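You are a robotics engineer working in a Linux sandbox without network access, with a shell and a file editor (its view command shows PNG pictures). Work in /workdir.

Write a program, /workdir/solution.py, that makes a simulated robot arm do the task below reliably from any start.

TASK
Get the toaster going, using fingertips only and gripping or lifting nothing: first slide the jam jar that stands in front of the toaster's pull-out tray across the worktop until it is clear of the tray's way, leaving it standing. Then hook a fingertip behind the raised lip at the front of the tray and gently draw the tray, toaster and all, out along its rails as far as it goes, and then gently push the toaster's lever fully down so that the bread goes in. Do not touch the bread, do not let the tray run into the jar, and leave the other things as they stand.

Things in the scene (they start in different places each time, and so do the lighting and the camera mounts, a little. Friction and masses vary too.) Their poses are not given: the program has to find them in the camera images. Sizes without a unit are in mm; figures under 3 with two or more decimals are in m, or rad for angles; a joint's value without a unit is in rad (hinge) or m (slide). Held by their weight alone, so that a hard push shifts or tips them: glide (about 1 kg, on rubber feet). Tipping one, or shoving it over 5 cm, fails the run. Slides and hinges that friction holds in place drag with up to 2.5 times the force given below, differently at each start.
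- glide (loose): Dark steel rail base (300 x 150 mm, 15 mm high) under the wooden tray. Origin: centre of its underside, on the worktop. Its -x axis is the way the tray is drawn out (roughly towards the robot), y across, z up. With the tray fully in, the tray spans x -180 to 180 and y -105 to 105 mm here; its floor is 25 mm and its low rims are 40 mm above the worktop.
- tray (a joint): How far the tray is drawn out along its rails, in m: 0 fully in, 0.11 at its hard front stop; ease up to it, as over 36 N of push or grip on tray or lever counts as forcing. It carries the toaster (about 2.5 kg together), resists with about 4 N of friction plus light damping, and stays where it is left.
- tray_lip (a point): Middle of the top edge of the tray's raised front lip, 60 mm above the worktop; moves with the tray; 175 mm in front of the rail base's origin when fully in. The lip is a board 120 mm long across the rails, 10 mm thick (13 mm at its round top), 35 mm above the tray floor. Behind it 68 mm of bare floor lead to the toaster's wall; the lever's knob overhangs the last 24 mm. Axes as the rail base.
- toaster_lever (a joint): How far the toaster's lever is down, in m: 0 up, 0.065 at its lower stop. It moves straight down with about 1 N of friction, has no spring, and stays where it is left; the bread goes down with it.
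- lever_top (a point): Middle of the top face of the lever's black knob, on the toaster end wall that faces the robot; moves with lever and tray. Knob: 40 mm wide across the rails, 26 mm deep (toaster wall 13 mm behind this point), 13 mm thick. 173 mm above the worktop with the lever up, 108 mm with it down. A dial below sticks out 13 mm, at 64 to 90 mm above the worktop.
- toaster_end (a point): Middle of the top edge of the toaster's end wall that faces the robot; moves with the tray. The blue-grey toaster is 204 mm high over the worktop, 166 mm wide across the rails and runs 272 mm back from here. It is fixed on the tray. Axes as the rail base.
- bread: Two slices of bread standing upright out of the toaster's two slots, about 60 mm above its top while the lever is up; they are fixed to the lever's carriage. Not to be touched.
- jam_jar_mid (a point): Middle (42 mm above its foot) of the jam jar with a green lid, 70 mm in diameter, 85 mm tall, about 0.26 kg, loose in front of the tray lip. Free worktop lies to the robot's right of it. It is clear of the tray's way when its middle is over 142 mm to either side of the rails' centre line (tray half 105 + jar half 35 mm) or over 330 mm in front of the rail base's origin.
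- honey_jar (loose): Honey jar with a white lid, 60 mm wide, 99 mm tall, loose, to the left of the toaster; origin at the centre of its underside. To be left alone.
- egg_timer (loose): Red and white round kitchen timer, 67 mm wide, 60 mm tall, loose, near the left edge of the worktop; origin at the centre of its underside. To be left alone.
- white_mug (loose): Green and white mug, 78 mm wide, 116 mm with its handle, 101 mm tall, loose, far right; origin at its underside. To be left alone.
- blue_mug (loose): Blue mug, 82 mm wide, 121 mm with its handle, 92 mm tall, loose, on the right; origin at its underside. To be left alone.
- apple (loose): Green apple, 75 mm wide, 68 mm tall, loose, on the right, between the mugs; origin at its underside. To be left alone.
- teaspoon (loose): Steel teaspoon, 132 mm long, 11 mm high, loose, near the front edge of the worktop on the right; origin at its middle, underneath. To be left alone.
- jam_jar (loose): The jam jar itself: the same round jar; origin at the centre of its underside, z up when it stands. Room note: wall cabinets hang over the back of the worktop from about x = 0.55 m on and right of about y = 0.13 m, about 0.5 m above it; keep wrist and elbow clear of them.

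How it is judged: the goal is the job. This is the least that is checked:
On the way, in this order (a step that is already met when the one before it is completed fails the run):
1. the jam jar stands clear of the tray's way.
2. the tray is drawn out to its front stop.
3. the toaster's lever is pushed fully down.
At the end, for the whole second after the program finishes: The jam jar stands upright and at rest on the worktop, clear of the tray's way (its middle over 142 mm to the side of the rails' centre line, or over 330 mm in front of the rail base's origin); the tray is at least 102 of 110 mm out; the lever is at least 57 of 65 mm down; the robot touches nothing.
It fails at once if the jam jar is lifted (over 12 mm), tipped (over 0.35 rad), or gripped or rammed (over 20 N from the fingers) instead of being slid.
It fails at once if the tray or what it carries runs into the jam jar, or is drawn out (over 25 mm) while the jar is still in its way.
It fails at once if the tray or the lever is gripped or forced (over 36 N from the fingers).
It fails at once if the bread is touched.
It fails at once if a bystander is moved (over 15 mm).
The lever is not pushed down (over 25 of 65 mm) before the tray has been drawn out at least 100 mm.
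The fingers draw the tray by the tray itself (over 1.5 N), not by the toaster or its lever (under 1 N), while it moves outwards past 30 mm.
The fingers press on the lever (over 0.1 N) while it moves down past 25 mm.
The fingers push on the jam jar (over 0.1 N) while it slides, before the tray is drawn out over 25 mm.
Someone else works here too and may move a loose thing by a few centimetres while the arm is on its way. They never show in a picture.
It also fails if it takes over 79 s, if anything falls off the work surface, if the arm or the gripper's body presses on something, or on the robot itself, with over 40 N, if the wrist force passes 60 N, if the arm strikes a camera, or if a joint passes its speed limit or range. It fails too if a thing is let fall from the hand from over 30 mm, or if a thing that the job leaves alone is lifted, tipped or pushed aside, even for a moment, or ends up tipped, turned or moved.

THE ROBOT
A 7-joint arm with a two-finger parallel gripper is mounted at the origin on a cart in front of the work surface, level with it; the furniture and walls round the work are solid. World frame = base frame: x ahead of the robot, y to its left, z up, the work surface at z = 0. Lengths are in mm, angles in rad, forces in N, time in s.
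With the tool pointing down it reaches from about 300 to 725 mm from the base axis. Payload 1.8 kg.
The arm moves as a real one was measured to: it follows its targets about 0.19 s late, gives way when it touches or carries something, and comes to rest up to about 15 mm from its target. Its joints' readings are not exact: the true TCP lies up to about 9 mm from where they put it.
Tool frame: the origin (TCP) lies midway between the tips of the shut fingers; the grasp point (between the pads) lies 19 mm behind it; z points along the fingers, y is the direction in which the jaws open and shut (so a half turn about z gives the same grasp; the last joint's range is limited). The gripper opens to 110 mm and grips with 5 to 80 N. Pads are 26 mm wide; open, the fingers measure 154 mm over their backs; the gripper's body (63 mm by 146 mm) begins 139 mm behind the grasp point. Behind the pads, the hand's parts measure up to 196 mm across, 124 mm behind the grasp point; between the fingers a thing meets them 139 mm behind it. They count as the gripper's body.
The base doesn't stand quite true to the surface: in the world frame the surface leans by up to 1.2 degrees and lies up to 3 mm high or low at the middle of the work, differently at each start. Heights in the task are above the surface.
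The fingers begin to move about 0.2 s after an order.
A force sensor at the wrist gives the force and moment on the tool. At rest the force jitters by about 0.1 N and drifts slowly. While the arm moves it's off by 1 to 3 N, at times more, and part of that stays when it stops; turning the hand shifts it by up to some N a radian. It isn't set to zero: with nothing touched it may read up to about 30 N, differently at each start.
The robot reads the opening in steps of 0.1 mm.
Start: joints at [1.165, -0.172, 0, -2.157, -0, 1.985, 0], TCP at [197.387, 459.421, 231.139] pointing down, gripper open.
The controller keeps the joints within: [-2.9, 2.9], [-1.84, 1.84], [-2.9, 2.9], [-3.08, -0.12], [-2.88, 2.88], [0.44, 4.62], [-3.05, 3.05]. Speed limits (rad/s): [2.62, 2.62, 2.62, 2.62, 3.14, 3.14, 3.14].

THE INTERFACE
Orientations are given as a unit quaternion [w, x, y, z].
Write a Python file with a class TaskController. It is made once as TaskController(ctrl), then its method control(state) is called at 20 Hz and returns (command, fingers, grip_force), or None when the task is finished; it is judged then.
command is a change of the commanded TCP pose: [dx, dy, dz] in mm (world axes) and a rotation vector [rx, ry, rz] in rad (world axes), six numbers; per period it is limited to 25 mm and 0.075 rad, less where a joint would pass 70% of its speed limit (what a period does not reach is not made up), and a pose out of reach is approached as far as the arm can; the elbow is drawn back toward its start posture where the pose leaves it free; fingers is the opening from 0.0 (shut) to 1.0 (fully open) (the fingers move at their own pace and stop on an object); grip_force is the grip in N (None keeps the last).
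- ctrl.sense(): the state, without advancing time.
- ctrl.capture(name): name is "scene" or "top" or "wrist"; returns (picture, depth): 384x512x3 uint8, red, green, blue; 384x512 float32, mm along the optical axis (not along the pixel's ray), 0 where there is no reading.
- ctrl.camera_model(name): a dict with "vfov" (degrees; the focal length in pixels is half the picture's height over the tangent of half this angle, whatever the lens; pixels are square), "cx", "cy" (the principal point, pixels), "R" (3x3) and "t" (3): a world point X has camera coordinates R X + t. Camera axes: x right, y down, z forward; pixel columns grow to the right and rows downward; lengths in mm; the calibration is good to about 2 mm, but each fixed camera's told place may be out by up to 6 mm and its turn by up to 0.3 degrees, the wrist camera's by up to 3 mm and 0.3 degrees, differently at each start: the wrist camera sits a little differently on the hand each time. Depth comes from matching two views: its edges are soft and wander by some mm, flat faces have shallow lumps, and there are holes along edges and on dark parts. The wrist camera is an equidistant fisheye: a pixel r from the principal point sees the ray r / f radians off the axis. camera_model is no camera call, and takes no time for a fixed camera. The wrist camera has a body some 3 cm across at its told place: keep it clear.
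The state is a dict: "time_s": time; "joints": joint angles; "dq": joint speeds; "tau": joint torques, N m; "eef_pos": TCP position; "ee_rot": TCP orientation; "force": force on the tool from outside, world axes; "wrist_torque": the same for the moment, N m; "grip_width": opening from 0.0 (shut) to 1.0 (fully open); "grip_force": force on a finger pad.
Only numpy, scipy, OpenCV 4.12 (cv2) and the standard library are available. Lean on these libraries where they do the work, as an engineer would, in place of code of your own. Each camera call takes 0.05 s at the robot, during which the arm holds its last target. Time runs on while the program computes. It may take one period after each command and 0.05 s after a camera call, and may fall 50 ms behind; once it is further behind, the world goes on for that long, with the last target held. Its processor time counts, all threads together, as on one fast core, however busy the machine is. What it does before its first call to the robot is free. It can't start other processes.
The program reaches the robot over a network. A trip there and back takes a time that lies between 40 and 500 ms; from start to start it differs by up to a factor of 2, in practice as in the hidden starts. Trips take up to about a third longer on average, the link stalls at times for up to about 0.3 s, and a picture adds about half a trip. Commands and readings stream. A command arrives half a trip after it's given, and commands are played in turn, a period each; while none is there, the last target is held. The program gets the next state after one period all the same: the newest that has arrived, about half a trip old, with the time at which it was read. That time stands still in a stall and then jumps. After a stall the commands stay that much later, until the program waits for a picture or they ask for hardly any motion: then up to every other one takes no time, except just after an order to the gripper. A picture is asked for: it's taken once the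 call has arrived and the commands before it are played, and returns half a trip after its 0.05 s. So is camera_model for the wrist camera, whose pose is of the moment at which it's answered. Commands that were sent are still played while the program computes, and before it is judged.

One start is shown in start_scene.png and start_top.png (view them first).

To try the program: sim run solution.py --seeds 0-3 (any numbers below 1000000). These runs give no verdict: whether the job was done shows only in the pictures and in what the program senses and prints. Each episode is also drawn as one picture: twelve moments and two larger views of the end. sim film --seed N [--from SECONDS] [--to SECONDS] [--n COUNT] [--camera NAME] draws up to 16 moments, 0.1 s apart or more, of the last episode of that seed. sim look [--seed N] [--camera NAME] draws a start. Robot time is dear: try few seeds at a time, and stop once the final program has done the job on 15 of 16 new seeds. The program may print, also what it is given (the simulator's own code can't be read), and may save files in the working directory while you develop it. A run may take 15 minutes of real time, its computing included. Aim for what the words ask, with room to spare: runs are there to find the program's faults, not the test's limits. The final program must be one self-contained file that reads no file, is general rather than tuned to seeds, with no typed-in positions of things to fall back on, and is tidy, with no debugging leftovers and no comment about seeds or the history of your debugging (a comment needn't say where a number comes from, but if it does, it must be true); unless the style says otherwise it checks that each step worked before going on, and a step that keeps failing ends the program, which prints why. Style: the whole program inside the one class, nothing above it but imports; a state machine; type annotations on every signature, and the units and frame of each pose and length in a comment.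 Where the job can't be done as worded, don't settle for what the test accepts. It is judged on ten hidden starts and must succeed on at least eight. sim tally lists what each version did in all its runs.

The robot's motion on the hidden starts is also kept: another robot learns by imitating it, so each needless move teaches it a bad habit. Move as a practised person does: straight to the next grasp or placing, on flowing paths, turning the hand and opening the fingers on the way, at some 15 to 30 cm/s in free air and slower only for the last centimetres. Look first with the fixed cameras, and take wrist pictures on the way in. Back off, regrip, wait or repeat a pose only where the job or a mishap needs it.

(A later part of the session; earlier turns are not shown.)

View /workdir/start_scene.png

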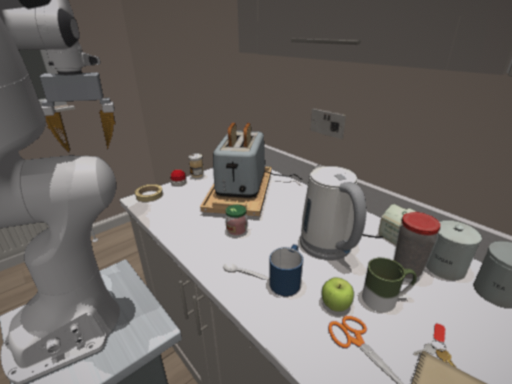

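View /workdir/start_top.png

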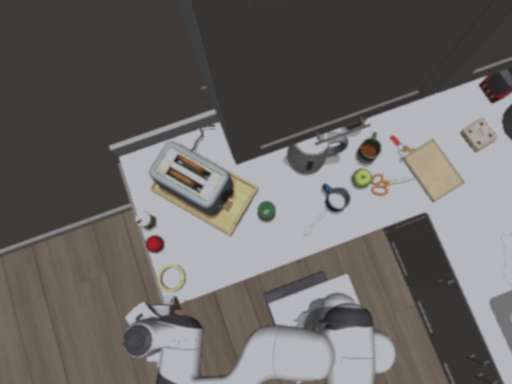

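```bash
cd /workdir; cat > solution.py <<'E'
from collections import deque
from enum import Enum, auto
from typing import Any, Callable, NamedTuple, Optional, Sequence

import cv2
import numpy as np
from scipy import ndimage
from scipy.optimize import least_squares
from scipy.spatial import KDTree
from scipy.spatial.transform import Rotation


class TaskController:
    """Slides the jam jar aside, draws the tray out and presses the toaster's lever.

    All three are done with the tips of the shut fingers.

    Units: mm, rad, N, s. Frames:
      world  the robot's base frame.
      tray   on the worktop under the tray's middle, moving with the tray; x along the
             rails away from the robot, y to the left, z the worktop's normal.
      tool   at the fingertips; z along the fingers, x towards the wrist camera.
    A hand pose is [x, y, z, yaw, pitch, roll]: the TCP in the world frame (mm), and
    intrinsic Z-Y-X angles (rad) away from "fingers down, tool x along world x".
    """

    class Phase(Enum):
        SURVEY = auto()
        APPROACH_JAR = auto()
        PUSH_JAR = auto()
        CHECK_JAR = auto()
        HOOK_LIP = auto()
        DRAW_TRAY = auto()
        UNHOOK = auto()
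        PRESS_LEVER = auto()
        LEAVE_LEVER = auto()
        CHECK_LEVER = auto()
        DONE = auto()

    class Failure(Exception):
        """A step cannot be completed; the message says why."""

    class Frame(NamedTuple):
        origin: np.ndarray  # world, mm
        axes: np.ndarray  # the frame's axes as columns, world

        def to_world(self, local: Any) -> np.ndarray:
            return self.origin + np.asarray(local) @ self.axes.T

        def to_local(self, world: np.ndarray) -> np.ndarray:
            return (world - self.origin) @ self.axes

        def yaw(self) -> float:
            return float(np.arctan2(self.axes[1, 0], self.axes[0, 0]))

    class Cloud(NamedTuple):
        points: np.ndarray  # n x 3, world, mm
        hsv: np.ndarray  # n x 3, OpenCV's ranges

    # The things: mm, tray frame.
    TRAY_FRONT_X = -180.0
    TRAY_HALF_WIDTH = 105.0
    TRAY_TRAVEL = 110.0
    RIM_Y, RIM_Z = 100.0, 40.0  # middle of the top of the side rims
    LIP_X, LIP_Z = -175.0, 60.0  # middle of the top of the lip and of the front rim
    TOASTER_MID_X, TOASTER_Z = 34.0, 204.0
    TOASTER_TOP_SIZE = (152.0, 264.0)  # the top without its rounded edges
    KNOB_FRONT_X = -124.0
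    KNOB_UP_Z, KNOB_DOWN_Z = 173.0, 108.0
    JAR_RADIUS, JAR_HEIGHT = 35.0, 85.0
    JAR_CLEAR_Y = 142.0  # the jar's middle must be further than this from the centre line

    # The hand: rad.
    PITCH = np.radians(-13.0)  # leaning back keeps body and camera off toaster and cabinets
    PUSH_ROLL = np.radians(-30.0)  # more than the fingers' taper, so that the tip leads

    # Fingertip places: mm, tray frame.
    PUSH_Z = 17.0  # low enough for the jar to slide and not tip
    TIP_TO_JAR = 39.0  # TCP to the jar's middle while pushing
    OVER_Z = 110.0  # passes over jar and lip
    HOOK_X, HOOK_Z = -143.0, 39.0  # behind the lip, touching nothing
    HOOKED_X = -153.0  # against the lip
    PRESS_INSET = 3.0  # TCP behind the knob's front edge

    # Speeds: mm/s.
    FAST, BRISK, NEAR, WORK, CREEP = 270.0, 170.0, 110.0, 70.0, 20.0

    # Forces: N.
    BUMP_FORCE = 12.0  # unexpected contact
    TRAY_STOP_RISE = 5.0  # rise over the sliding force that marks the tray's stop
    TRAY_MAX_FORCE = 20.0
    LEVER_STOP_FORCE = 7.0
    GRIP_FORCE = 10.0  # holds the empty fingers together

    PERIOD = 0.05  # s
    SMOOTHING = np.hanning(11)[1:-1] / np.hanning(11).sum()  # rounds corners and speed steps
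    TRIM_GAIN, TRIM_LIMIT = 0.1, 20.0  # per period; mm
    MAX_TRIES = 4
    TIME_LIMIT = 74.0  # s

    def __init__(self, ctrl: Any) -> None:
        self.ctrl = ctrl
        self.state: dict = ctrl.sense()
        self.phase = self.Phase.SURVEY
        self.steps: dict[Enum, Callable[[], Enum]] = {
            self.Phase.SURVEY: self._survey,
            self.Phase.APPROACH_JAR: self._approach_jar,
            self.Phase.PUSH_JAR: self._push_jar,
            self.Phase.CHECK_JAR: self._check_jar,
            self.Phase.HOOK_LIP: self._hook_lip,
            self.Phase.DRAW_TRAY: self._draw_tray,
            self.Phase.UNHOOK: self._unhook,
            self.Phase.PRESS_LEVER: self._press_lever,
            self.Phase.LEAVE_LEVER: self._leave_lever,
            self.Phase.CHECK_LEVER: self._check_lever,
        }
        self.tries: dict[str, int] = {}

        # The wrist camera: its rays, and its told pose in the tool frame (mm).
        model = ctrl.camera_model("wrist")
        tool = self._tool_rotation(self.state).as_matrix()
        self.wrist_rays = self._rays(model, fisheye=True)
        self.camera_axes = tool.T @ model["R"].T
        self.camera_origin = tool.T @ (-model["R"].T @ model["t"] - self.state["eef_pos"])
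        self.shortest_capture = np.inf  # s

        # Motion. Hand poses: path -> recent (being smoothed) -> reference -> commanded.
        angles = Rotation.from_matrix(tool * [1, -1, -1]).as_euler("ZYX")
        self.reference = np.r_[self.state["eef_pos"], angles]
        self.commanded = self.reference.copy()
        self.path: deque[np.ndarray] = deque()
        self.recent = deque([self.reference] * len(self.SMOOTHING), maxlen=len(self.SMOOTHING))
        self.trail = deque([self.reference[:3]], maxlen=14)  # past references, world, mm
        self.trim = np.zeros(3)  # makes up for the arm's tracking error, world, mm
        self.contact_axis = np.zeros(3)  # world direction in which the arm may give way
        self.guard: Callable[[], bool] = self._bumped
        self.stopped = False  # whether the guard ended the last move
        self.forces = deque([self.state["force"]], maxlen=6)  # world, N
        self.force_zero = self.state["force"]  # world, N

        # What is known of the scene.
        self.tray = self.Frame(np.zeros(3), np.eye(3))
        self.jar = np.zeros(3)  # middle of its foot, world, mm
        self.jar_goal = np.zeros(3)  # world, mm
        self.tray_home = np.zeros(3)  # the tray frame's origin when fully in, world, mm
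        self.drawn = False  # whether a draw has been started
        self.felt_stop = False  # whether the last draw ended against something
        self.sliding_forces: list[float] = []  # N

    def control(self, state: dict) -> Optional[tuple[np.ndarray, float, float]]:
        """Plays the planned move; when that ends, the current phase plans the next."""
        self.state = state
        self.forces.append(state["force"])
        if self.path and self.guard():
            self._halt()
        try:
            if state["time_s"] > self.TIME_LIMIT:
                raise self.Failure("out of time")
            while not self.path:
                if self.phase is self.Phase.DONE:
                    return None
                self.phase = self.steps[self.phase]()
        except self.Failure as failure:
            print(f"Gave up in {self.phase.name}: {failure}.")
            return None
        return self._next_command(), 0.0, self.GRIP_FORCE

    # ------------------------------------------------------------------ phases

    def _survey(self) -> Enum:
        """Finds toaster and jar from above and sets off for the jar."""
        self._count("finding the toaster and the jam jar")
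        model = self.ctrl.camera_model("top")
        picture, depth = self.ctrl.capture("top")
        points = (self._rays(model, fisheye=False) * depth[..., None] - model["t"]) @ model["R"]
        seen = (depth > 0) & (np.hypot(points[..., 0], points[..., 1]) < 1000.0)
        cloud = self.Cloud(points[seen], cv2.cvtColor(picture, cv2.COLOR_RGB2HSV)[seen])
        self.tray = self.Frame(np.zeros(3), np.eye(3))
        self._level(cloud.points[cloud.points[:, 0] > 300.0])
        if not (self._find_toaster(points, seen) and self._find_jar(cloud)):
            return self.Phase.SURVEY
        self._move([(self._jar_viewpoint(), self.FAST)], roll=self.PUSH_ROLL)
        return self.Phase.APPROACH_JAR

    def _approach_jar(self) -> Enum:
        """Looks in passing, chooses where the jar shall go and glides down behind it."""
        self._count("getting behind the jam jar")
        cloud = self._look()
        if not (self._fit_tray(cloud) and self._find_jar(cloud)):
            self._move([(self._jar_viewpoint(), self.NEAR)], roll=self.PUSH_ROLL, settle=True)
            return self.Phase.APPROACH_JAR
        self._choose_jar_goal(cloud)
        jar, _, heading, turn = self._push_line()
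        behind = jar - heading * self.TIP_TO_JAR
        self._move([(behind - heading * 65.0 + [0.0, 0.0, 25.0], self.BRISK),
                    (behind - heading * 25.0, self.NEAR)], roll=self.PUSH_ROLL, turn=turn)
        return self.Phase.PUSH_JAR

    def _push_jar(self) -> Enum:
        """Takes a last look, as the jar may have been moved, and slides it to its goal."""
        if self.stopped:
            return self._return_to_jar()
        cloud = self._look()
        if not (self._fit_tray(cloud) and self._find_jar(cloud)):
            return self._return_to_jar()
        self._choose_jar_goal(cloud)
        jar, goal, heading, turn = self._push_line()
        behind = jar - heading * self.TIP_TO_JAR
        gap = (behind - self._planned_tip()) @ heading
        self._zero_force()
        self._move([(behind - heading * np.clip(gap / 2, 10.0, 20.0), self.WORK)],
                   roll=self.PUSH_ROLL, turn=turn)
        self._move([(behind + heading * 5.0, 0.7 * self.WORK),
                    (goal - heading * self.TIP_TO_JAR, 1.3 * self.WORK)],
                   roll=self.PUSH_ROLL, turn=turn, settle=True, contact=heading)
        return self.Phase.CHECK_JAR

    def _check_jar(self) -> Enum:
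        """Makes sure that the jar stands clear, then swings over to the lip."""
        cloud = self._look()
        self._fit_tray(cloud)
        if not (self._find_jar(cloud) and self._jar_is_clear()):
            return self._return_to_jar()
        tip, hover = self._tip(), self._over_hook(self.OVER_Z - 10.0)
        self._move([(tip + [0.0, 25.0, 15.0], self.NEAR)], roll=self.PUSH_ROLL)
        self._move([([self.LIP_X - 35.0, tip[1] / 3, self.OVER_Z - 10.0], self.BRISK),
                    (hover, self.BRISK)], settle=True)
        return self.Phase.HOOK_LIP

    def _hook_lip(self) -> Enum:
        """Locates the lip from close by and lowers the fingertips behind it."""
        self._count("hooking the tray and drawing it to its stop")
        cloud = self._look()
        if not self._fit_tray(cloud):
            self._move([(self._over_hook(self.OVER_Z + 30.0), self.NEAR)], settle=True)
            return self.Phase.HOOK_LIP
        if self._find_jar(cloud) and not self._jar_is_clear():
            return self._return_to_jar()
        if not self.drawn:
            self.tray_home = self.tray.origin
        self._zero_force()
        self._move([(self._over_hook(self.LIP_Z + 22.0), self.NEAR),
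                    (self._over_hook(self.HOOK_Z), self.WORK)])
        return self.Phase.DRAW_TRAY

    def _draw_tray(self) -> Enum:
        """Draws the tray out, easing up to the stop until it is felt."""
        if self.stopped:
            self._move([(self._over_hook(self.OVER_Z), self.NEAR)], settle=True, guard=self._never)
            return self.Phase.HOOK_LIP
        self.drawn = True
        self.sliding_forces = []
        stop_x = self._stop_x()
        self._zero_force()
        self._move([([self.HOOKED_X - 5.0, 0.0, self.HOOK_Z], 0.5 * self.WORK),
                    ([min(stop_x + 8.0, self.HOOKED_X - 6.0), 0.0, self.HOOK_Z], self.WORK),
                    ([stop_x - 35.0, 0.0, self.HOOK_Z], self.CREEP)],
                   contact=np.array([-1.0, 0.0, 0.0]), guard=self._tray_at_stop)
        return self.Phase.UNHOOK

    def _unhook(self) -> Enum:
        """Lets go of the lip and rises to a view of the knob."""
        self.felt_stop = self.stopped
        self._shift_tray(min(self._tip()[0] - self.HOOKED_X, 0.0))
        above = self.KNOB_UP_Z + 32.0
        self._move([(self._over_hook(self.HOOK_Z + 4.0) - [3.0, 0.0, 0.0], self.WORK),
                    (self._over_hook(self.LIP_Z + 15.0), self.NEAR),
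                    ([self.KNOB_FRONT_X - 38.0, 0.0, self.KNOB_UP_Z + 5.0], self.BRISK),
                    ([self.KNOB_FRONT_X - 16.0, 0.0, above], self.NEAR)],
                   settle=True, guard=self._never)
        return self.Phase.PRESS_LEVER

    def _press_lever(self) -> Enum:
        """Makes sure that the tray is out, then presses the knob down until the stop is felt."""
        knob = self._find_knob(self._look())
        if knob is None or not (self.felt_stop and self._tray_is_out()):
            return self._return_to_lip()
        self._count("pressing the lever down")
        x, y = knob[0] + self.PRESS_INSET, knob[1]
        self._zero_force()
        self._move([([x, y, knob[2] + 18.0], self.WORK),
                    ([x, y, self.KNOB_DOWN_Z + 5.0], 0.8 * self.WORK),
                    ([x, y, self.KNOB_DOWN_Z - 25.0], self.CREEP)],
                   contact=np.array([0.0, 0.0, -1.0]), guard=self._lever_at_stop)
        return self.Phase.LEAVE_LEVER

    def _leave_lever(self) -> Enum:
        """Lifts the fingertips off the knob and away from the toaster."""
        tip = self._tip()
        self._move([(tip + [-2.0, 0.0, 12.0], self.WORK), (tip + [-25.0, 0.0, 50.0], self.NEAR)],
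                   settle=True, guard=self._never)
        return self.Phase.CHECK_LEVER

    def _check_lever(self) -> Enum:
        """Makes sure that the lever is down and the tray still out."""
        knob = self._find_knob(self._look())
        if knob is None or knob[2] > self.KNOB_DOWN_Z + 4.0:
            self._count("seeing the lever down")
            x = self.KNOB_FRONT_X - 24.0
            self._move([([x, 0.0, self.KNOB_UP_Z + 32.0], self.NEAR)], settle=True)
            return self.Phase.PRESS_LEVER
        if not self._tray_is_out():
            return self._return_to_lip()
        print("The jam jar is aside, the tray is out and the lever is down.")
        return self.Phase.DONE

    def _return_to_jar(self) -> Enum:
        """After a mishap: rises clear and comes at the jar again."""
        tip, viewpoint = self._tip(), self._jar_viewpoint()
        over = np.array([min(tip[0], self.LIP_X - 45.0), tip[1] + 45.0, self.OVER_Z])
        self._move([(over, self.NEAR), (viewpoint, self.BRISK)],
                   roll=self.PUSH_ROLL, settle=True, guard=self._never)
        return self.Phase.APPROACH_JAR

    def _return_to_lip(self) -> Enum:
        """After a mishap: goes back down, in front of the knob, to hook the lip again."""
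        back = [self.KNOB_FRONT_X - 45.0, 0.0, max(self._tip()[2], self.OVER_Z)]
        self._move([(back, self.NEAR), (self._over_hook(self.OVER_Z), self.NEAR)], settle=True)
        return self.Phase.HOOK_LIP

    def _count(self, step: str) -> None:
        """Counts a try at a step, and gives up on one that keeps failing."""
        self.tries[step] = self.tries.get(step, 0) + 1
        if self.tries[step] > self.MAX_TRIES:
            raise self.Failure(f"{step} failed {self.MAX_TRIES} times")

    # ------------------------------------------- geometry (mm, tray frame)

    def _tip(self) -> np.ndarray:
        return self.tray.to_local(self.state["eef_pos"])

    def _planned_tip(self) -> np.ndarray:
        return self.tray.to_local(self._last_pose()[:3])

    def _jar_viewpoint(self) -> np.ndarray:
        """A place on the way to the jar from which the wrist camera sees jar and tray."""
        x, y, _ = self.tray.to_local(self.jar)
        return np.array([min(x, self.LIP_X - 55.0), y + 165.0, self.OVER_Z])

    def _over_hook(self, z: float) -> np.ndarray:
        """The point at height z on the line along which the fingers enter behind the lip."""
        return np.array([self.HOOK_X + (z - self.HOOK_Z) * np.tan(self.PITCH), 0.0, z])

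    def _push_line(self) -> tuple[np.ndarray, np.ndarray, np.ndarray, float]:
        """Jar and goal at pushing height, the heading, and the hand's turn (rad) to face it."""
        jar, goal = self.tray.to_local(self.jar), self.tray.to_local(self.jar_goal)
        jar[2] = goal[2] = self.PUSH_Z
        heading = (goal - jar) / np.linalg.norm(goal - jar)
        return jar, goal, heading, float(np.arctan2(heading[0], -heading[1]))

    def _choose_jar_goal(self, cloud: Cloud) -> None:
        """Picks a place to the right, well clear both of the tray's way and of other things."""
        jar = self.tray.to_local(self.jar)[:2]
        local = self.tray.to_local(cloud.points)
        others = local[(local[:, 2] > 7.0) & (local[:, 2] < self.JAR_HEIGHT + 10.0)
                       & (local[:, 1] < -self.TRAY_HALF_WIDTH - 12.0)
                       & (np.linalg.norm(local[:, :2] - jar, axis=1) > self.JAR_RADIUS + 12.0), :2]
        turn, margin = (grid.ravel() for grid in np.meshgrid(
            np.radians(np.arange(-12.0, 8.1, 2.0)), np.arange(12.0, 29.0, 2.0)))
        reach = np.maximum(jar[1] + self.JAR_CLEAR_Y + margin, 15.0)
        goals = jar + np.c_[reach * np.tan(turn), -reach]
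        room = margin
        if len(others):
            room = np.minimum(room, KDTree(others).query(goals)[0] - self.JAR_RADIUS)
        corner_x = jar[0] + max(jar[1] + self.TRAY_HALF_WIDTH, 0.0) * np.tan(turn)
        corner_gap = self.TRAY_FRONT_X - corner_x - self.JAR_RADIUS
        score = room - np.maximum(16.0 - corner_gap, 0.0) - 0.6 * np.degrees(np.abs(turn))
        self.jar_goal = self.tray.to_world(np.r_[goals[np.argmax(score)], 0.0])

    def _jar_is_clear(self) -> bool:
        return abs(self.tray.to_local(self.jar)[1]) > self.JAR_CLEAR_Y + 6.0

    def _drawn_out(self) -> float:
        return float(self.tray.to_local(self.tray_home)[0])

    def _tray_is_out(self) -> bool:
        """Allows for the arm's position error between the two looks that are compared."""
        return self._drawn_out() > self.TRAY_TRAVEL - 9.0

    def _stop_x(self) -> float:
        """Where the hooked TCP will be when the tray meets its stop."""
        return self.HOOKED_X - (self.TRAY_TRAVEL - self._drawn_out())

    def _shift_tray(self, x: float) -> None:
        self.tray = self.Frame(self.tray.to_world([x, 0.0, 0.0]), self.tray.axes)

    # -------------------------------------------------------------- perception

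    @staticmethod
    def _rays(model: dict, fisheye: bool) -> np.ndarray:
        """Each pixel's ray in the camera frame, scaled to unit depth."""
        focal = 192.0 / np.tan(np.radians(model["vfov"]) / 2)
        rows, columns = np.mgrid[:384, :512]
        xy = np.dstack([columns - model["cx"], rows - model["cy"]]) / focal
        if fisheye:
            angle = np.maximum(np.linalg.norm(xy, axis=2, keepdims=True), 1e-9)
            xy *= np.tan(angle) / angle
        return np.dstack([xy, np.ones((384, 512))])

    @staticmethod
    def _tool_rotation(state: dict) -> Rotation:
        return Rotation.from_quat(state["ee_rot"], scalar_first=True)

    def _capture(self) -> tuple[np.ndarray, np.ndarray, Frame]:
        """A wrist picture, its depth (mm), and the tool frame at the moment it was taken."""
        for _ in range(2):
            before = self.ctrl.sense()
            picture, depth = self.ctrl.capture("wrist")
            self.state = self.ctrl.sense()
            took = self.state["time_s"] - before["time_s"]
            self.shortest_capture = min(self.shortest_capture, took)
            moved = self.state["eef_pos"] - before["eef_pos"]
            if took < min(self.shortest_capture + 0.1, 0.35) or np.linalg.norm(moved) < 6.0:
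                break  # otherwise the link stalled and the picture's moment is uncertain
        back = self.PICTURE_AGE
        rotation = self._tool_rotation(self.state)
        turned = (rotation * self._tool_rotation(before).inv()).as_rotvec()
        axes = (Rotation.from_rotvec(-back * turned) * rotation).as_matrix()
        return picture, depth, self.Frame(self.state["eef_pos"] - back * moved, axes)

    PICTURE_AGE = 0.3

    def _look(self) -> Cloud:
        """The wrist camera's view without the hand and smeared edges; levels the tray frame."""
        picture, depth, tool = self._capture()
        filled = cv2.medianBlur(depth, 3)
        step = cv2.morphologyEx(filled, cv2.MORPH_GRADIENT, np.ones((3, 3), np.uint8))
        keep = (depth > 0) & (depth < 600.0) & (step < 0.03 * depth)
        keep[1::2, ::2] = keep[::2, 1::2] = False
        in_tool = (self.wrist_rays[keep] * depth[keep, None]) @ self.camera_axes.T + self.camera_origin
        across, along, up = np.abs(in_tool[:, 0]), np.abs(in_tool[:, 1]), -in_tool[:, 2]
        hand = (up > 115.0) & (across < 45.0) & (along < 90.0)
        hand |= (up > -6.0) & (across < 20.0) & (along < 10.0 + 0.45 * up)
        cloud = self.Cloud(tool.to_world(in_tool[~hand]),
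                           cv2.cvtColor(picture, cv2.COLOR_RGB2HSV)[keep][~hand])
        self._level(cloud.points)
        return cloud

    def _level(self, points: np.ndarray) -> None:
        """Sets the tray frame down on the plane of the worktop among the points (world, mm)."""
        local = self.tray.to_local(points[::8])
        local = local[np.abs(local[:, 2]) < 25.0]
        if len(local) < 100:
            return
        design = np.c_[local[:, :2], np.ones(len(local))]
        residual = local[:, 2] - np.median(local[:, 2])
        for _ in range(5):
            inlier = np.abs(residual) <= 3.0 * np.median(np.abs(residual))
            plane = np.linalg.lstsq(design[inlier], local[inlier, 2], rcond=None)[0]
            residual = local[:, 2] - design @ plane
        lean = Rotation.from_rotvec([plane[1], -plane[0], 0.0]).as_matrix()
        self.tray = self.Frame(self.tray.to_world([0.0, 0.0, plane[2]]), self.tray.axes @ lean)

    def _place_tray(self, x: float, y: float, yaw: float) -> None:
        """Moves the tray frame within the worktop's plane (mm, rad, in the frame as it was)."""
        self.tray = self.Frame(self.tray.to_world([x, y, 0.0]),
                               self.tray.axes @ Rotation.from_euler("z", yaw).as_matrix())

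    def _find_toaster(self, points: np.ndarray, seen: np.ndarray) -> bool:
        """Places the tray frame roughly, by the toaster's top in an image of world points."""
        local = self.tray.to_local(points)
        rise = local[..., 2] - self.TOASTER_Z
        blobs, _ = ndimage.label(ndimage.binary_closing(seen & (rise > -24.0) & (rise < 76.0),
                                                        iterations=2))
        blobs[~seen | (np.abs(rise) > 24.0)] = 0
        outlines = [cv2.minAreaRect(local[blobs == label][:, :2].astype(np.float32))
                    for label in np.flatnonzero(np.bincount(blobs.ravel()) > 500) if label]
        misfits = [np.abs(np.sort(size) - self.TOASTER_TOP_SIZE).max() for _, size, _ in outlines]
        if not misfits or min(misfits) > 40.0:
            return False
        middle, size, degrees = outlines[int(np.argmin(misfits))]
        yaw = np.radians(degrees if size[0] > size[1] else degrees - 90.0)
        if np.dot([np.cos(yaw), np.sin(yaw)], middle) < 0:
            yaw += np.pi
        self._place_tray(middle[0], middle[1], yaw)
        self._shift_tray(-self.TOASTER_MID_X)
        return True

    def _fit_tray(self, cloud: Cloud) -> bool:
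        """Places the tray frame by the tops of the wooden rims and of the lip."""
        local = self.tray.to_local(cloud.points)
        hue, saturation = cloud.hsv[:, 0], cloud.hsv[:, 1]
        wood = ((hue > 6) & (hue < 30) & (saturation > 50) & (np.abs(local[:, 1]) < 160.0)
                & (local[:, 0] > self.LIP_X - 60.0) & (local[:, 0] < 60.0))
        lip = local[wood & (np.abs(local[:, 2] - self.LIP_Z - 1.5) < 3.5), :2]
        rim = local[wood & (np.abs(local[:, 2] - self.RIM_Z) < 2.5), :2]
        if len(lip) < 20 or len(rim) < 60:
            return False
        lip, rim = lip[::len(lip) // 200 + 1], rim[::len(rim) // 400 + 1]

        def misfit(place: np.ndarray) -> np.ndarray:
            cos, sin = np.cos(place[2]), np.sin(place[2])
            axes = np.array([[cos, -sin], [sin, cos]])
            on_lip, on_rim = (lip - place[:2]) @ axes, (rim - place[:2]) @ axes
            front, side = on_rim[:, 0] - self.LIP_X, self.RIM_Y - np.abs(on_rim[:, 1])
            return np.r_[on_lip[:, 0] - self.LIP_X, np.minimum(front, side)]

        start = [np.median(lip[:, 0]) - self.LIP_X, 0.0, 0.0]
        fit = least_squares(misfit, start, loss="soft_l1", f_scale=4.0,
                            x_scale=[1.0, 1.0, 0.005], ftol=1e-4)
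        if np.mean(np.abs(fit.fun) < 7.0) < 0.8:
            return False
        self._place_tray(*fit.x)
        return True

    def _find_jar(self, cloud: Cloud) -> bool:
        """Locates the jar by its green lid, which is at its full height only if it stands."""
        local = self.tray.to_local(cloud.points)
        hue, saturation = cloud.hsv[:, 0], cloud.hsv[:, 1]
        lid = local[(hue > 45) & (hue < 95) & (saturation > 45)
                    & (np.abs(local[:, 2] - self.JAR_HEIGHT) < 8.0) & (np.abs(local[:, 1]) < 260.0)
                    & (local[:, 0] > self.LIP_X - 220.0) & (local[:, 0] < self.LIP_X + 120.0), :2]
        if len(lid) < 40:
            return False
        lid = lid[np.linalg.norm(lid - np.median(lid, axis=0), axis=1) < 1.4 * self.JAR_RADIUS]
        middle, radius = cv2.minEnclosingCircle(lid.astype(np.float32))
        if not 0.7 < radius / self.JAR_RADIUS < 1.2:
            return False
        self.jar = self.tray.to_world([*middle, 0.0])
        return True

    def _find_knob(self, cloud: Cloud) -> Optional[np.ndarray]:
        """Moves the tray frame along the rails to the knob; returns the middle of the front
        edge of the knob's top (mm, tray frame)."""
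        local = self.tray.to_local(cloud.points)
        knob = local[(cloud.hsv[:, 2] < 75) & (np.abs(local[:, 1]) < 35.0)
                     & (local[:, 2] > self.KNOB_DOWN_Z - 8.0) & (local[:, 2] < self.KNOB_UP_Z + 8.0)
                     & (local[:, 0] > self.KNOB_FRONT_X - 40.0)
                     & (local[:, 0] < self.KNOB_FRONT_X + self.TRAY_TRAVEL + 30.0)]
        if len(knob) < 40:
            return None
        knob = knob[knob[:, 0] < np.percentile(knob[:, 0], 2) + 16.0]
        top = np.median(knob[:, 2])
        knob = knob[np.abs(knob[:, 2] - top) < 3.0]
        if len(knob) < 25:
            return None
        self._shift_tray(np.percentile(knob[:, 0], 2) - 1.5 - self.KNOB_FRONT_X)
        return np.array([self.KNOB_FRONT_X, np.percentile(knob[:, 1], [3, 97]).mean(), top])

    # ------------------------------------------------------------------ motion

    def _last_pose(self) -> np.ndarray:
        return self.path[-1] if self.path else self.recent[-1]

    def _move(self, legs: Sequence[tuple[Any, float]], roll: float = 0.0, turn: float = 0.0,
              settle: bool = False, contact: Optional[np.ndarray] = None,
              guard: Optional[Callable[[], bool]] = None) -> None:
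        """Adds legs of (fingertip place: mm, tray frame; speed: mm/s) to the path.

        On the way the hand turns to `roll`, and to `turn` from the rails' direction (rad).
        With `settle` the move comes to rest; without, it flows into the next. `contact` is
        the direction (tray frame) of an intended push. `guard` ends the move early.
        """
        start = self._last_pose()
        places = np.vstack([start[:3], self.tray.to_world([place for place, _ in legs])])
        durations = np.linalg.norm(np.diff(places, axis=0), axis=1) / [speed for _, speed in legs]
        times = np.r_[0.0, np.cumsum(durations + 1e-3)]
        share = np.linspace(0.0, 1.0, max(round(times[-1] / self.PERIOD), 1) + 1)[1:]
        angles = np.array([self.tray.yaw() + turn, self.PITCH, roll])
        poses = np.c_[np.transpose([np.interp(share * times[-1], times, axis) for axis in places.T]),
                      start[3:] + np.outer(share, angles - start[3:])]
        self.path.extend(poses)
        if settle:
            self.path.extend([poses[-1]] * (len(self.SMOOTHING) - 1))
        self.contact_axis = np.zeros(3) if contact is None else self.tray.axes @ contact
        self.guard = guard or self._bumped
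        self.stopped = False

    def _halt(self) -> None:
        self.path.clear()
        self.recent.extend([self.reference] * len(self.SMOOTHING))
        self.stopped = True

    def _next_command(self) -> np.ndarray:
        """Advances the reference by a period; returns the change of the commanded pose."""
        self.recent.append(self.path.popleft())
        self.reference = self.SMOOTHING @ np.array(self.recent)
        self.trail.append(self.reference[:3])
        self._update_trim()
        target = self.reference + np.r_[self.trim, 0.0, 0.0, 0.0]
        turn = Rotation.from_euler("ZYX", target[3:]) * Rotation.from_euler("ZYX", self.commanded[3:]).inv()
        command = np.r_[target[:3] - self.commanded[:3], turn.as_rotvec()]
        self.commanded = target
        return command

    def _update_trim(self) -> None:
        """Integrates the TCP's distance from the recent reference path, which lag leaves alone."""
        trail = np.array(self.trail)
        offsets, pieces = trail[:-1] - self.state["eef_pos"], np.diff(trail, axis=0)
        along = -np.sum(offsets * pieces, axis=1) / (np.sum(pieces ** 2, axis=1) + 1e-9)
        offsets += pieces * np.clip(along, 0.0, 1.0)[:, None]
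        error = offsets[np.argmin(np.linalg.norm(offsets, axis=1))]
        error -= self.contact_axis * (error @ self.contact_axis)
        self.trim = np.clip(self.trim + self.TRIM_GAIN * np.clip(error, -6.0, 6.0),
                            -self.TRIM_LIMIT, self.TRIM_LIMIT)

    # ------------------------------------------------------------------ guards

    def _zero_force(self) -> None:
        self.force_zero = np.median(self.forces, axis=0)

    def _force(self) -> np.ndarray:
        """The force on the fingers (N, tray frame)."""
        return (self.state["force"] - self.force_zero) @ self.tray.axes

    def _never(self) -> bool:
        """For moves that lead out of a contact."""
        return False

    def _bumped(self) -> bool:
        return bool(np.linalg.norm(self._force()) > self.BUMP_FORCE)

    def _tray_at_stop(self) -> bool:
        force, x = self._force(), self._tip()[0]
        if np.linalg.norm(force) > self.TRAY_MAX_FORCE:
            return True
        if x > self._stop_x() + 15.0:
            if x < self.HOOKED_X - 15.0:
                self.sliding_forces.append(force[0])
            return False
        sliding = np.median(self.sliding_forces[-10:]) if self.sliding_forces else 10.0
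        return bool(force[0] > sliding + self.TRAY_STOP_RISE)

    def _lever_at_stop(self) -> bool:
        return bool(self._force()[2] > self.LEVER_STOP_FORCE) or self._bumped()
E
cat > off.py <<'E'
import pickle,glob,time,numpy as np
from solution import TaskController as T
np.set_printoptions(suppress=True,precision=1,linewidth=200)
p0=pickle.load(open('data/p3_1695.pkl','rb'))
class C:
    def sense(s): return s.q.pop(0) if s.q else s.last
    def camera_model(s,n): return s.d[n+'_m'] if n+'_m' in s.d else p0['wrist_m']
    def capture(s,n): return s.d[n]
for f in sorted(glob.glob('data/p*.pkl')):
    c=C();c.d=pickle.load(open(f,'rb'));c.q=[];c.last=c.d['st'];t=T(c);t0=time.time();r=t._survey();print(r,t.tray.origin,np.degrees(t.tray.yaw()).round(1),t.tray.to_local(t.jar),round(time.time()-t0,3))
for f in ['h1695','h430']:
  for age in [0,.3,.6]:
    d=pickle.load(open('data/%s.pkl'%f,'rb'));c=C();c.d=dict(d);c.q=[];c.last=p0['st'];t=T(c);t._survey();T.PICTURE_AGE=age;print('age',age)
    for p in d['pics']:
        c.d['wrist']=p['wrist'];c.q=[p['a'],p['b']]*2;t0=time.time();cl=t._look();a=t._fit_tray(cl);b=t._find_jar(cl)
        if b:t._choose_jar_goal(cl)
        dt=time.time()-t0;tr=t.tray;k=t._find_knob(cl);sh=tr.to_local(t.tray.origin)[0];t.tray=tr
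        print(p['tag'],'mv',p['b']['eef_pos']-p['a']['eef_pos'],a,b,'lip',tr.to_world([-175,0,60]),np.degrees(tr.yaw()).round(1),'jar',t.jar,tr.to_local(t.jar),'goal',tr.to_local(t.jar_goal),'knob',k,round(sh,1),round(dt,3))
E
OMP_NUM_THREADS=1 OPENBLAS_NUM_THREADS=1 python3 off.py
```

```text
Phase.APPROACH_JAR [641.  260.3   2.5] 41.6 [-252.8    3.9    0. ] 0.032
Phase.APPROACH_JAR [667.2 266.4   1.4] 33.0 [-233.8    8.5   -0. ] 0.02
Phase.APPROACH_JAR [653.  272.2   6. ] 34.8 [-240.5  -27.7    0. ] 0.021
Phase.APPROACH_JAR [637.2 255.6  -3. ] 46.3 [-241.9  -14.1    0. ] 0.022
Phase.APPROACH_JAR [663.3 266.2  -5.3] 36.1 [-242.9   -7.4   -0. ] 0.019
Phase.APPROACH_JAR [673.5 320.   -4.5] 37.4 [-255.2   -5.9    0. ] 0.019
age 0
m mv [ 21.8 -34.6 -10.5] True True lip [535.8 108.4  70.6] 44.0 jar [504.9  46.2  10.8] [-240.8  -21.6   -0. ] goal [-240.8 -170.    -0. ] knob [-124.     1.7  172.6] 0.0 0.017
m mv [ 5.2 -9.9 -2.3] True True lip [527.3 123.7  67.5] 44.9 jar [494.   58.7   7.7] [-244.5  -22.    -0. ] goal [-244.5 -170.    -0. ] knob [-124.     1.1  172.6] -0.5 0.016
s1 mv [ 0.4 -0.3  0.1] True True lip [525.2 128.4  67.9] 45.5 jar [492.9  66.2   8.1] [-241.9  -20.1   -0. ] goal [-241.9 -170.    -0. ] knob [-124.     2.   172.6] -0.9 0.016
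m mv [  2.9  -6.3 -15.4] True True lip [523.2 127.1  58.4] 45.3 jar [489.1  62.4  -1.2] [-244.7  -21.3   -0. ] goal [-244.7 -170.    -0. ] knob [-124.     2.8  172.2] -1.3 0.016
s2 mv [ 0.1 -0.1  0. ] True True lip [522.  130.3  65.3] 45.4 jar [488.8  66.9   5.5] [-243.2  -20.9   -0. ] goal [-243.2 -170.    -0. ] knob [-124.     2.8  172.3] -1.8 0.016
m mv [14.7 -2.   0.6] True True lip [532.1 126.8  65.9] 45.6 jar [498.   65.    4.7] [-243.8  -20.1    0. ] goal [-243.8 -170.     0. ] knob [-124.     1.4  172.9] -1.0 0.015
m mv [12.7 -1.4 -1.3] True False lip [528.5 123.9  63.9] 45.5 jar [498.   65.    4.7] [-238.   -19.6    0.4] goal [-237.8 -169.5   -2.3] knob [-124.    -0.1  172.8] -1.0 0.011
s3 mv [ 0.2 -0.2  0.3] True False lip [523.6 123.5  64.9] 45.2 jar [498.   65.    4.7] [-233.8  -22.7   -1.1] goal [-232.6 -172.5   -5. ] knob [-124.    -0.1  172.9] -1.4 0.011
m mv [ 8.5  6.3 -0.1] False False lip [523.6 123.9  65. ] 45.2 jar [498.   65.    4.7] [-233.8  -22.7   -1.6] goal [-232.6 -172.5   -6.1] knob [-124.    -4.8  173.1] 2.6 0.008
s4 mv [-0.  -0.1  0. ] False False lip [523.6 123.7  65.1] 45.2 jar [498.   65.    4.7] [-233.8  -22.7   -1.5] goal [-232.6 -172.5   -5.9] knob [-124.   -4.  173.] -1.8 0.008
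age 0.3
m mv [ 21.8 -34.6 -10.5] True True lip [529.9 122.2  70.2] 44.7 jar [499.1  60.1  10.3] [-240.8  -21.6    0. ] goal [-240.8 -170.    -0. ] knob [-124.     1.7  172.6] 0.1 0.012
m mv [ 5.2 -9.9 -2.3] True True lip [525.6 127.3  67.7] 45.1 jar [492.4  62.2   7.9] [-244.5  -22.    -0. ] goal [-244.5 -170.     0. ] knob [-124.     1.1  172.6] -0.5 0.016
s1 mv [ 0.4 -0.3  0.1] True True lip [525.3 128.4  67.8] 45.6 jar [492.7  66.3   8. ] [-242.   -19.8    0. ] goal [-242. -170.   -0.] knob [-124.     2.1  172.6] -1.0 0.015
m mv [  2.9  -6.3 -15.4] True True lip [522.3 129.1  63.1] 45.4 jar [488.3  64.4   3.5] [-244.7  -21.3    0. ] goal [-244.7 -170.     0. ] knob [-124.     2.8  172.2] -1.3 0.016
s2 mv [ 0.1 -0.1  0. ] True True lip [522.  130.3  65.3] 45.4 jar [488.8  66.9   5.5] [-243.3  -20.9    0. ] goal [-243.3 -170.    -0. ] knob [-124.     2.8  172.3] -1.8 0.016
m mv [14.7 -2.   0.6] True True lip [527.9 126.1  66.1] 45.6 jar [493.9  63.2   6. ] [-243.8  -20.1    0. ] goal [-243.8 -170.    -0. ] knob [-124.     1.4  172.9] -1.0 0.016
m mv [12.7 -1.4 -1.3] True False lip [524.8 123.7  64.4] 45.5 jar [493.9  63.2   6. ] [-239.2  -20.1    0.7] goal [-239.  -170.1   -0.7] knob [-124.    -0.1  172.8] -1.0 0.012
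s3 mv [ 0.2 -0.2  0.3] True False lip [523.5 123.6  64.8] 45.2 jar [493.9  63.2   6. ] [-238.   -21.2    0.3] goal [-237.2 -171.1   -1.4] knob [-124.    -0.2  172.9] -1.4 0.011
m mv [ 8.5  6.3 -0.1] False False lip [523.5 123.9  64.9] 45.2 jar [493.9  63.2   6. ] [-238.   -21.2   -0.1] goal [-237.1 -171.1   -2.3] knob [-124.    -4.4  173.1] -0.3 0.009
s4 mv [-0.  -0.1  0. ] False False lip [523.4 123.8  65.1] 45.2 jar [493.9  63.2   6. ] [-238.   -21.2   -0.2] goal [-237.2 -171.1   -2.3] knob [-124.    -4.2  172.9] -1.7 0.009
age 0.6
m mv [ 21.8 -34.6 -10.5] True True lip [523.9 136.   69.9] 45.5 jar [493.2  74.1   9.8] [-240.7  -21.6    0. ] goal [-240.7 -170.    -0. ] knob [-124.     1.7  172.5] 0.1 0.013
m mv [ 5.2 -9.9 -2.3] True True lip [524.  130.9  67.9] 45.4 jar [490.8  65.8   8.1] [-244.6  -22.    -0. ] goal [-244.6 -170.    -0. ] knob [-124.     1.1  172.6] -0.6 0.015
s1 mv [ 0.4 -0.3  0.1] True True lip [524.9 128.6  67.6] 45.5 jar [492.5  66.5   7.9] [-241.9  -20.1    0. ] goal [-241.9 -170.    -0. ] knob [-124.     2.   172.6] -0.9 0.015
m mv [  2.9  -6.3 -15.4] True True lip [521.4 131.1  67.9] 45.4 jar [487.6  66.3   8.1] [-244.6  -21.3    0. ] goal [-244.6 -170.    -0. ] knob [-124.     2.8  172.2] -1.3 0.017
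s2 mv [ 0.1 -0.1  0. ] True True lip [521.8 130.4  65.2] 45.2 jar [488.7  66.9   5.5] [-243.1  -21.2    0. ] goal [-243.1 -170.    -0. ] knob [-124.     2.8  172.3] -1.7 0.016
m mv [14.7 -2.   0.6] True True lip [523.7 125.4  66.4] 45.5 jar [489.7  61.4   7.4] [-243.8  -20.1    0. ] goal [-243.8 -170.     0. ] knob [-124.     1.4  172.9] -1.0 0.014
m mv [12.7 -1.4 -1.3] True False lip [521.1 123.6  64.9] 45.4 jar [489.7  61.4   7.4] [-240.3  -20.7    1.1] goal [-240.2 -170.6    0.9] knob [-124.    -0.1  172.8] -1.0 0.011
s3 mv [ 0.2 -0.2  0.3] True False lip [523.4 123.7  64.7] 45.2 jar [489.7  61.4   7.4] [-242.2  -19.6    1.7] goal [-241.6 -169.6    2.4] knob [-124.    -0.2  172.9] -1.4 0.011
m mv [ 8.5  6.3 -0.1] False False lip [523.4 123.9  64.9] 45.2 jar [489.7  61.4   7.4] [-242.2  -19.6    1.4] goal [-241.6 -169.6    1.7] knob [-124.    -3.8  173.1] -3.2 0.009
s4 mv [-0.  -0.1  0. ] False False lip [523.3 123.9  65.1] 45.2 jar [489.7  61.4   7.4] [-242.2  -19.6    1.2] goal [-241.6 -169.6    1.4] knob [-124.    -4.3  172.9] -1.7 0.009
age 0
m mv [ 15.8 -21.4  -6.4] True True lip [518.3 153.4  71.4] 32.8 jar [483.7  92.1   9.8] [-239.7  -31.1    0. ] goal [-239.7 -170.     0. ] knob [-124.     3.1  173.1] -0.1 0.014
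m mv [ 4.7 -5.8 -2.9] True True lip [512.4 169.   67.7] 34.3 jar [477.3 109.3   6.1] [-239.5  -28.7    0. ] goal [-239.5 -170.     0. ] knob [-124.     1.6  173. ] -0.4 0.015
s1 mv [ 0.1 -0.1  0.1] True True lip [509.8 173.   68.6] 34.7 jar [475.8 112.2   6.9] [-239.4  -30.2    0. ] goal [-239.4 -170.     0. ] knob [-124.     1.2  172.6] -0.7 0.015
m mv [  2.   -5.  -10.8] True True lip [507.9 171.5  60.6] 34.9 jar [472.6 112.1  -0.9] [-239.5  -28.2   -0. ] goal [-239.5 -170.     0. ] knob [-124.     2.1  172.9] -0.9 0.015
s2 mv [ 0.3 -0.3  0. ] True True lip [506.7 174.3  66.6] 34.8 jar [471.9 113.5   4.9] [-239.9  -29.8   -0. ] goal [-239.9 -170.    -0. ] knob [-124.     2.5  173. ] -1.3 0.015
m mv [13.1 -3.9  0.5] True True lip [516.2 170.2  65.8] 34.6 jar [481.8 112.7   2.8] [-238.5  -28.7    0. ] goal [-238.5 -170.     0. ] knob [-124.     0.9  173.2] -0.7 0.014
m mv [ 7.3 -2.3 -0.7] True False lip [511.5 168.5  63.7] 34.8 jar [481.8 112.7   2.8] [-232.6  -28.8    0.4] goal [-232.9 -170.    -2. ] knob [-124.     0.4  173.3] -1.0 0.011
s3 mv [ 0.1 -0.   0.2] True False lip [507.9 168.8  64. ] 34.7 jar [481.8 112.7   2.8] [-229.4  -30.7   -0.5] goal [-229.5 -172.    -4. ] knob [-124.     0.6  173.3] -0.8 0.012
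m mv [13.8  7.3  0.3] False False lip [507.8 169.1  63.6] 34.7 jar [481.8 112.7   2.8] [-229.4  -30.7   -0.4] goal [-229.5 -171.9   -4.7] knob [-124.    -5.2  173.4] 3.5 0.008
s4 mv [ 0.  -0.1  0. ] False False lip [507.8 169.   63.9] 34.7 jar [481.8 112.7   2.8] [-229.4  -30.7   -0.5] goal [-229.5 -172.    -4.6] knob [-124.    -4.7  173.5] 0.9 0.008
age 0.3
m mv [ 15.8 -21.4  -6.4] True True lip [514.5 162.9  70.9] 33.5 jar [480.2 101.5   9.2] [-239.6  -31.2    0. ] goal [-239.6 -170.     0. ] knob [-124.     3.1  173.1] -0.1 0.013
m mv [ 4.7 -5.8 -2.9] True True lip [511.  171.4  68.2] 34.5 jar [476.1 111.7   6.6] [-239.5  -28.7    0. ] goal [-239.5 -170.     0. ] knob [-124.     1.6  173. ] -0.4 0.015
s1 mv [ 0.1 -0.1  0.1] True True lip [509.8 173.1  68.5] 34.7 jar [475.8 112.2   6.9] [-239.4  -30.2    0. ] goal [-239.4 -170.     0. ] knob [-124.     1.2  172.6] -0.7 0.015
m mv [  2.   -5.  -10.8] True True lip [507.3 173.   63.9] 34.9 jar [472.  113.7   2.4] [-239.5  -28.2    0. ] goal [-239.5 -170.     0. ] knob [-124.     2.1  172.9] -0.9 0.015
s2 mv [ 0.3 -0.3  0. ] True True lip [506.6 174.5  66.6] 34.9 jar [471.8 113.7   4.9] [-239.9  -29.8    0. ] goal [-239.9 -170.     0. ] knob [-124.     2.5  173. ] -1.3 0.016
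m mv [13.1 -3.9  0.5] True True lip [512.3 170.4  65.9] 34.6 jar [477.8 112.    3.7] [-238.5  -28.7   -0. ] goal [-238.5 -170.     0. ] knob [-124.     0.9  173.2] -0.7 0.015
m mv [ 7.3 -2.3 -0.7] True False lip [509.4 168.8  63.9] 34.7 jar [477.8 112.    3.7] [-234.4  -28.3    0.8] goal [-234.8 -169.6   -0.6] knob [-124.     0.4  173.3] -1.0 0.011
s3 mv [ 0.1 -0.   0.2] True False lip [507.8 168.8  64. ] 34.7 jar [477.8 112.    3.7] [-233.   -29.1    0.5] goal [-233.2 -170.3   -1.3] knob [-124.     0.6  173.3] -0.8 0.011
m mv [13.8  7.3  0.3] False False lip [507.8 169.   63.6] 34.7 jar [477.8 112.    3.7] [-233.   -29.1    0.7] goal [-233.2 -170.3   -1.6] knob [-124.    -4.3  173.4] -0.9 0.008
s4 mv [ 0.  -0.1  0. ] False False lip [507.7 169.   63.9] 34.7 jar [477.8 112.    3.7] [-233.   -29.1    0.5] goal [-233.2 -170.3   -1.9] knob [-124.    -4.7  173.5] 1.0 0.009
age 0.6
m mv [ 15.8 -21.4  -6.4] True True lip [510.5 172.4  70.4] 34.3 jar [476.6 111.    8.6] [-239.6  -31.2    0. ] goal [-239.6 -170.    -0. ] knob [-124.     3.1  173.1] -0.1 0.012
m mv [ 4.7 -5.8 -2.9] True True lip [509.7 173.7  68.8] 34.8 jar [474.8 114.    7.1] [-239.5  -28.7   -0. ] goal [-239.5 -170.    -0. ] knob [-124.     1.6  173. ] -0.4 0.016
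s1 mv [ 0.1 -0.1  0.1] True True lip [509.7 173.1  68.5] 34.7 jar [475.7 112.2   6.8] [-239.4  -30.2   -0. ] goal [-239.4 -170.    -0. ] knob [-124.     1.2  172.6] -0.7 0.015
m mv [  2.   -5.  -10.8] True True lip [506.7 174.6  67.2] 34.9 jar [471.5 115.3   5.6] [-239.5  -28.2   -0. ] goal [-239.5 -170.    -0. ] knob [-124.     2.2  172.9] -0.9 0.015
s2 mv [ 0.3 -0.3  0. ] True True lip [506.5 174.6  66.5] 34.9 jar [471.7 113.8   4.9] [-239.9  -29.8   -0. ] goal [-239.9 -170.    -0. ] knob [-124.     2.5  173. ] -1.3 0.016
m mv [13.1 -3.9  0.5] True True lip [508.4 170.6  66. ] 34.6 jar [473.8 111.4   4.7] [-238.5  -28.7   -0. ] goal [-238.5 -170.    -0. ] knob [-124.     0.9  173.2] -0.7 0.015
m mv [ 7.3 -2.3 -0.7] True False lip [507.2 169.1  64.2] 34.7 jar [473.8 111.4   4.7] [-236.3  -27.9    1.2] goal [-236.6 -169.2    0.8] knob [-124.     0.4  173.3] -1.0 0.012
s3 mv [ 0.1 -0.   0.2] True False lip [507.8 168.8  64. ] 34.7 jar [473.8 111.4   4.7] [-236.6  -27.4    1.6] goal [-236.9 -168.7    1.4] knob [-124.     0.6  173.3] -0.8 0.011
m mv [13.8  7.3  0.3] False False lip [507.8 168.9  63.5] 34.7 jar [473.8 111.4   4.7] [-236.6  -27.4    1.9] goal [-236.9 -168.7    1.5] knob [-124.    -3.4  173.4] -5.3 0.009
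s4 mv [ 0.  -0.1  0. ] False False lip [507.7 169.   63.9] 34.7 jar [473.8 111.4   4.7] [-236.6  -27.4    1.5] goal [-236.9 -168.7    0.8] knob [-124.    -4.7  173.5] 1.0 0.008
```

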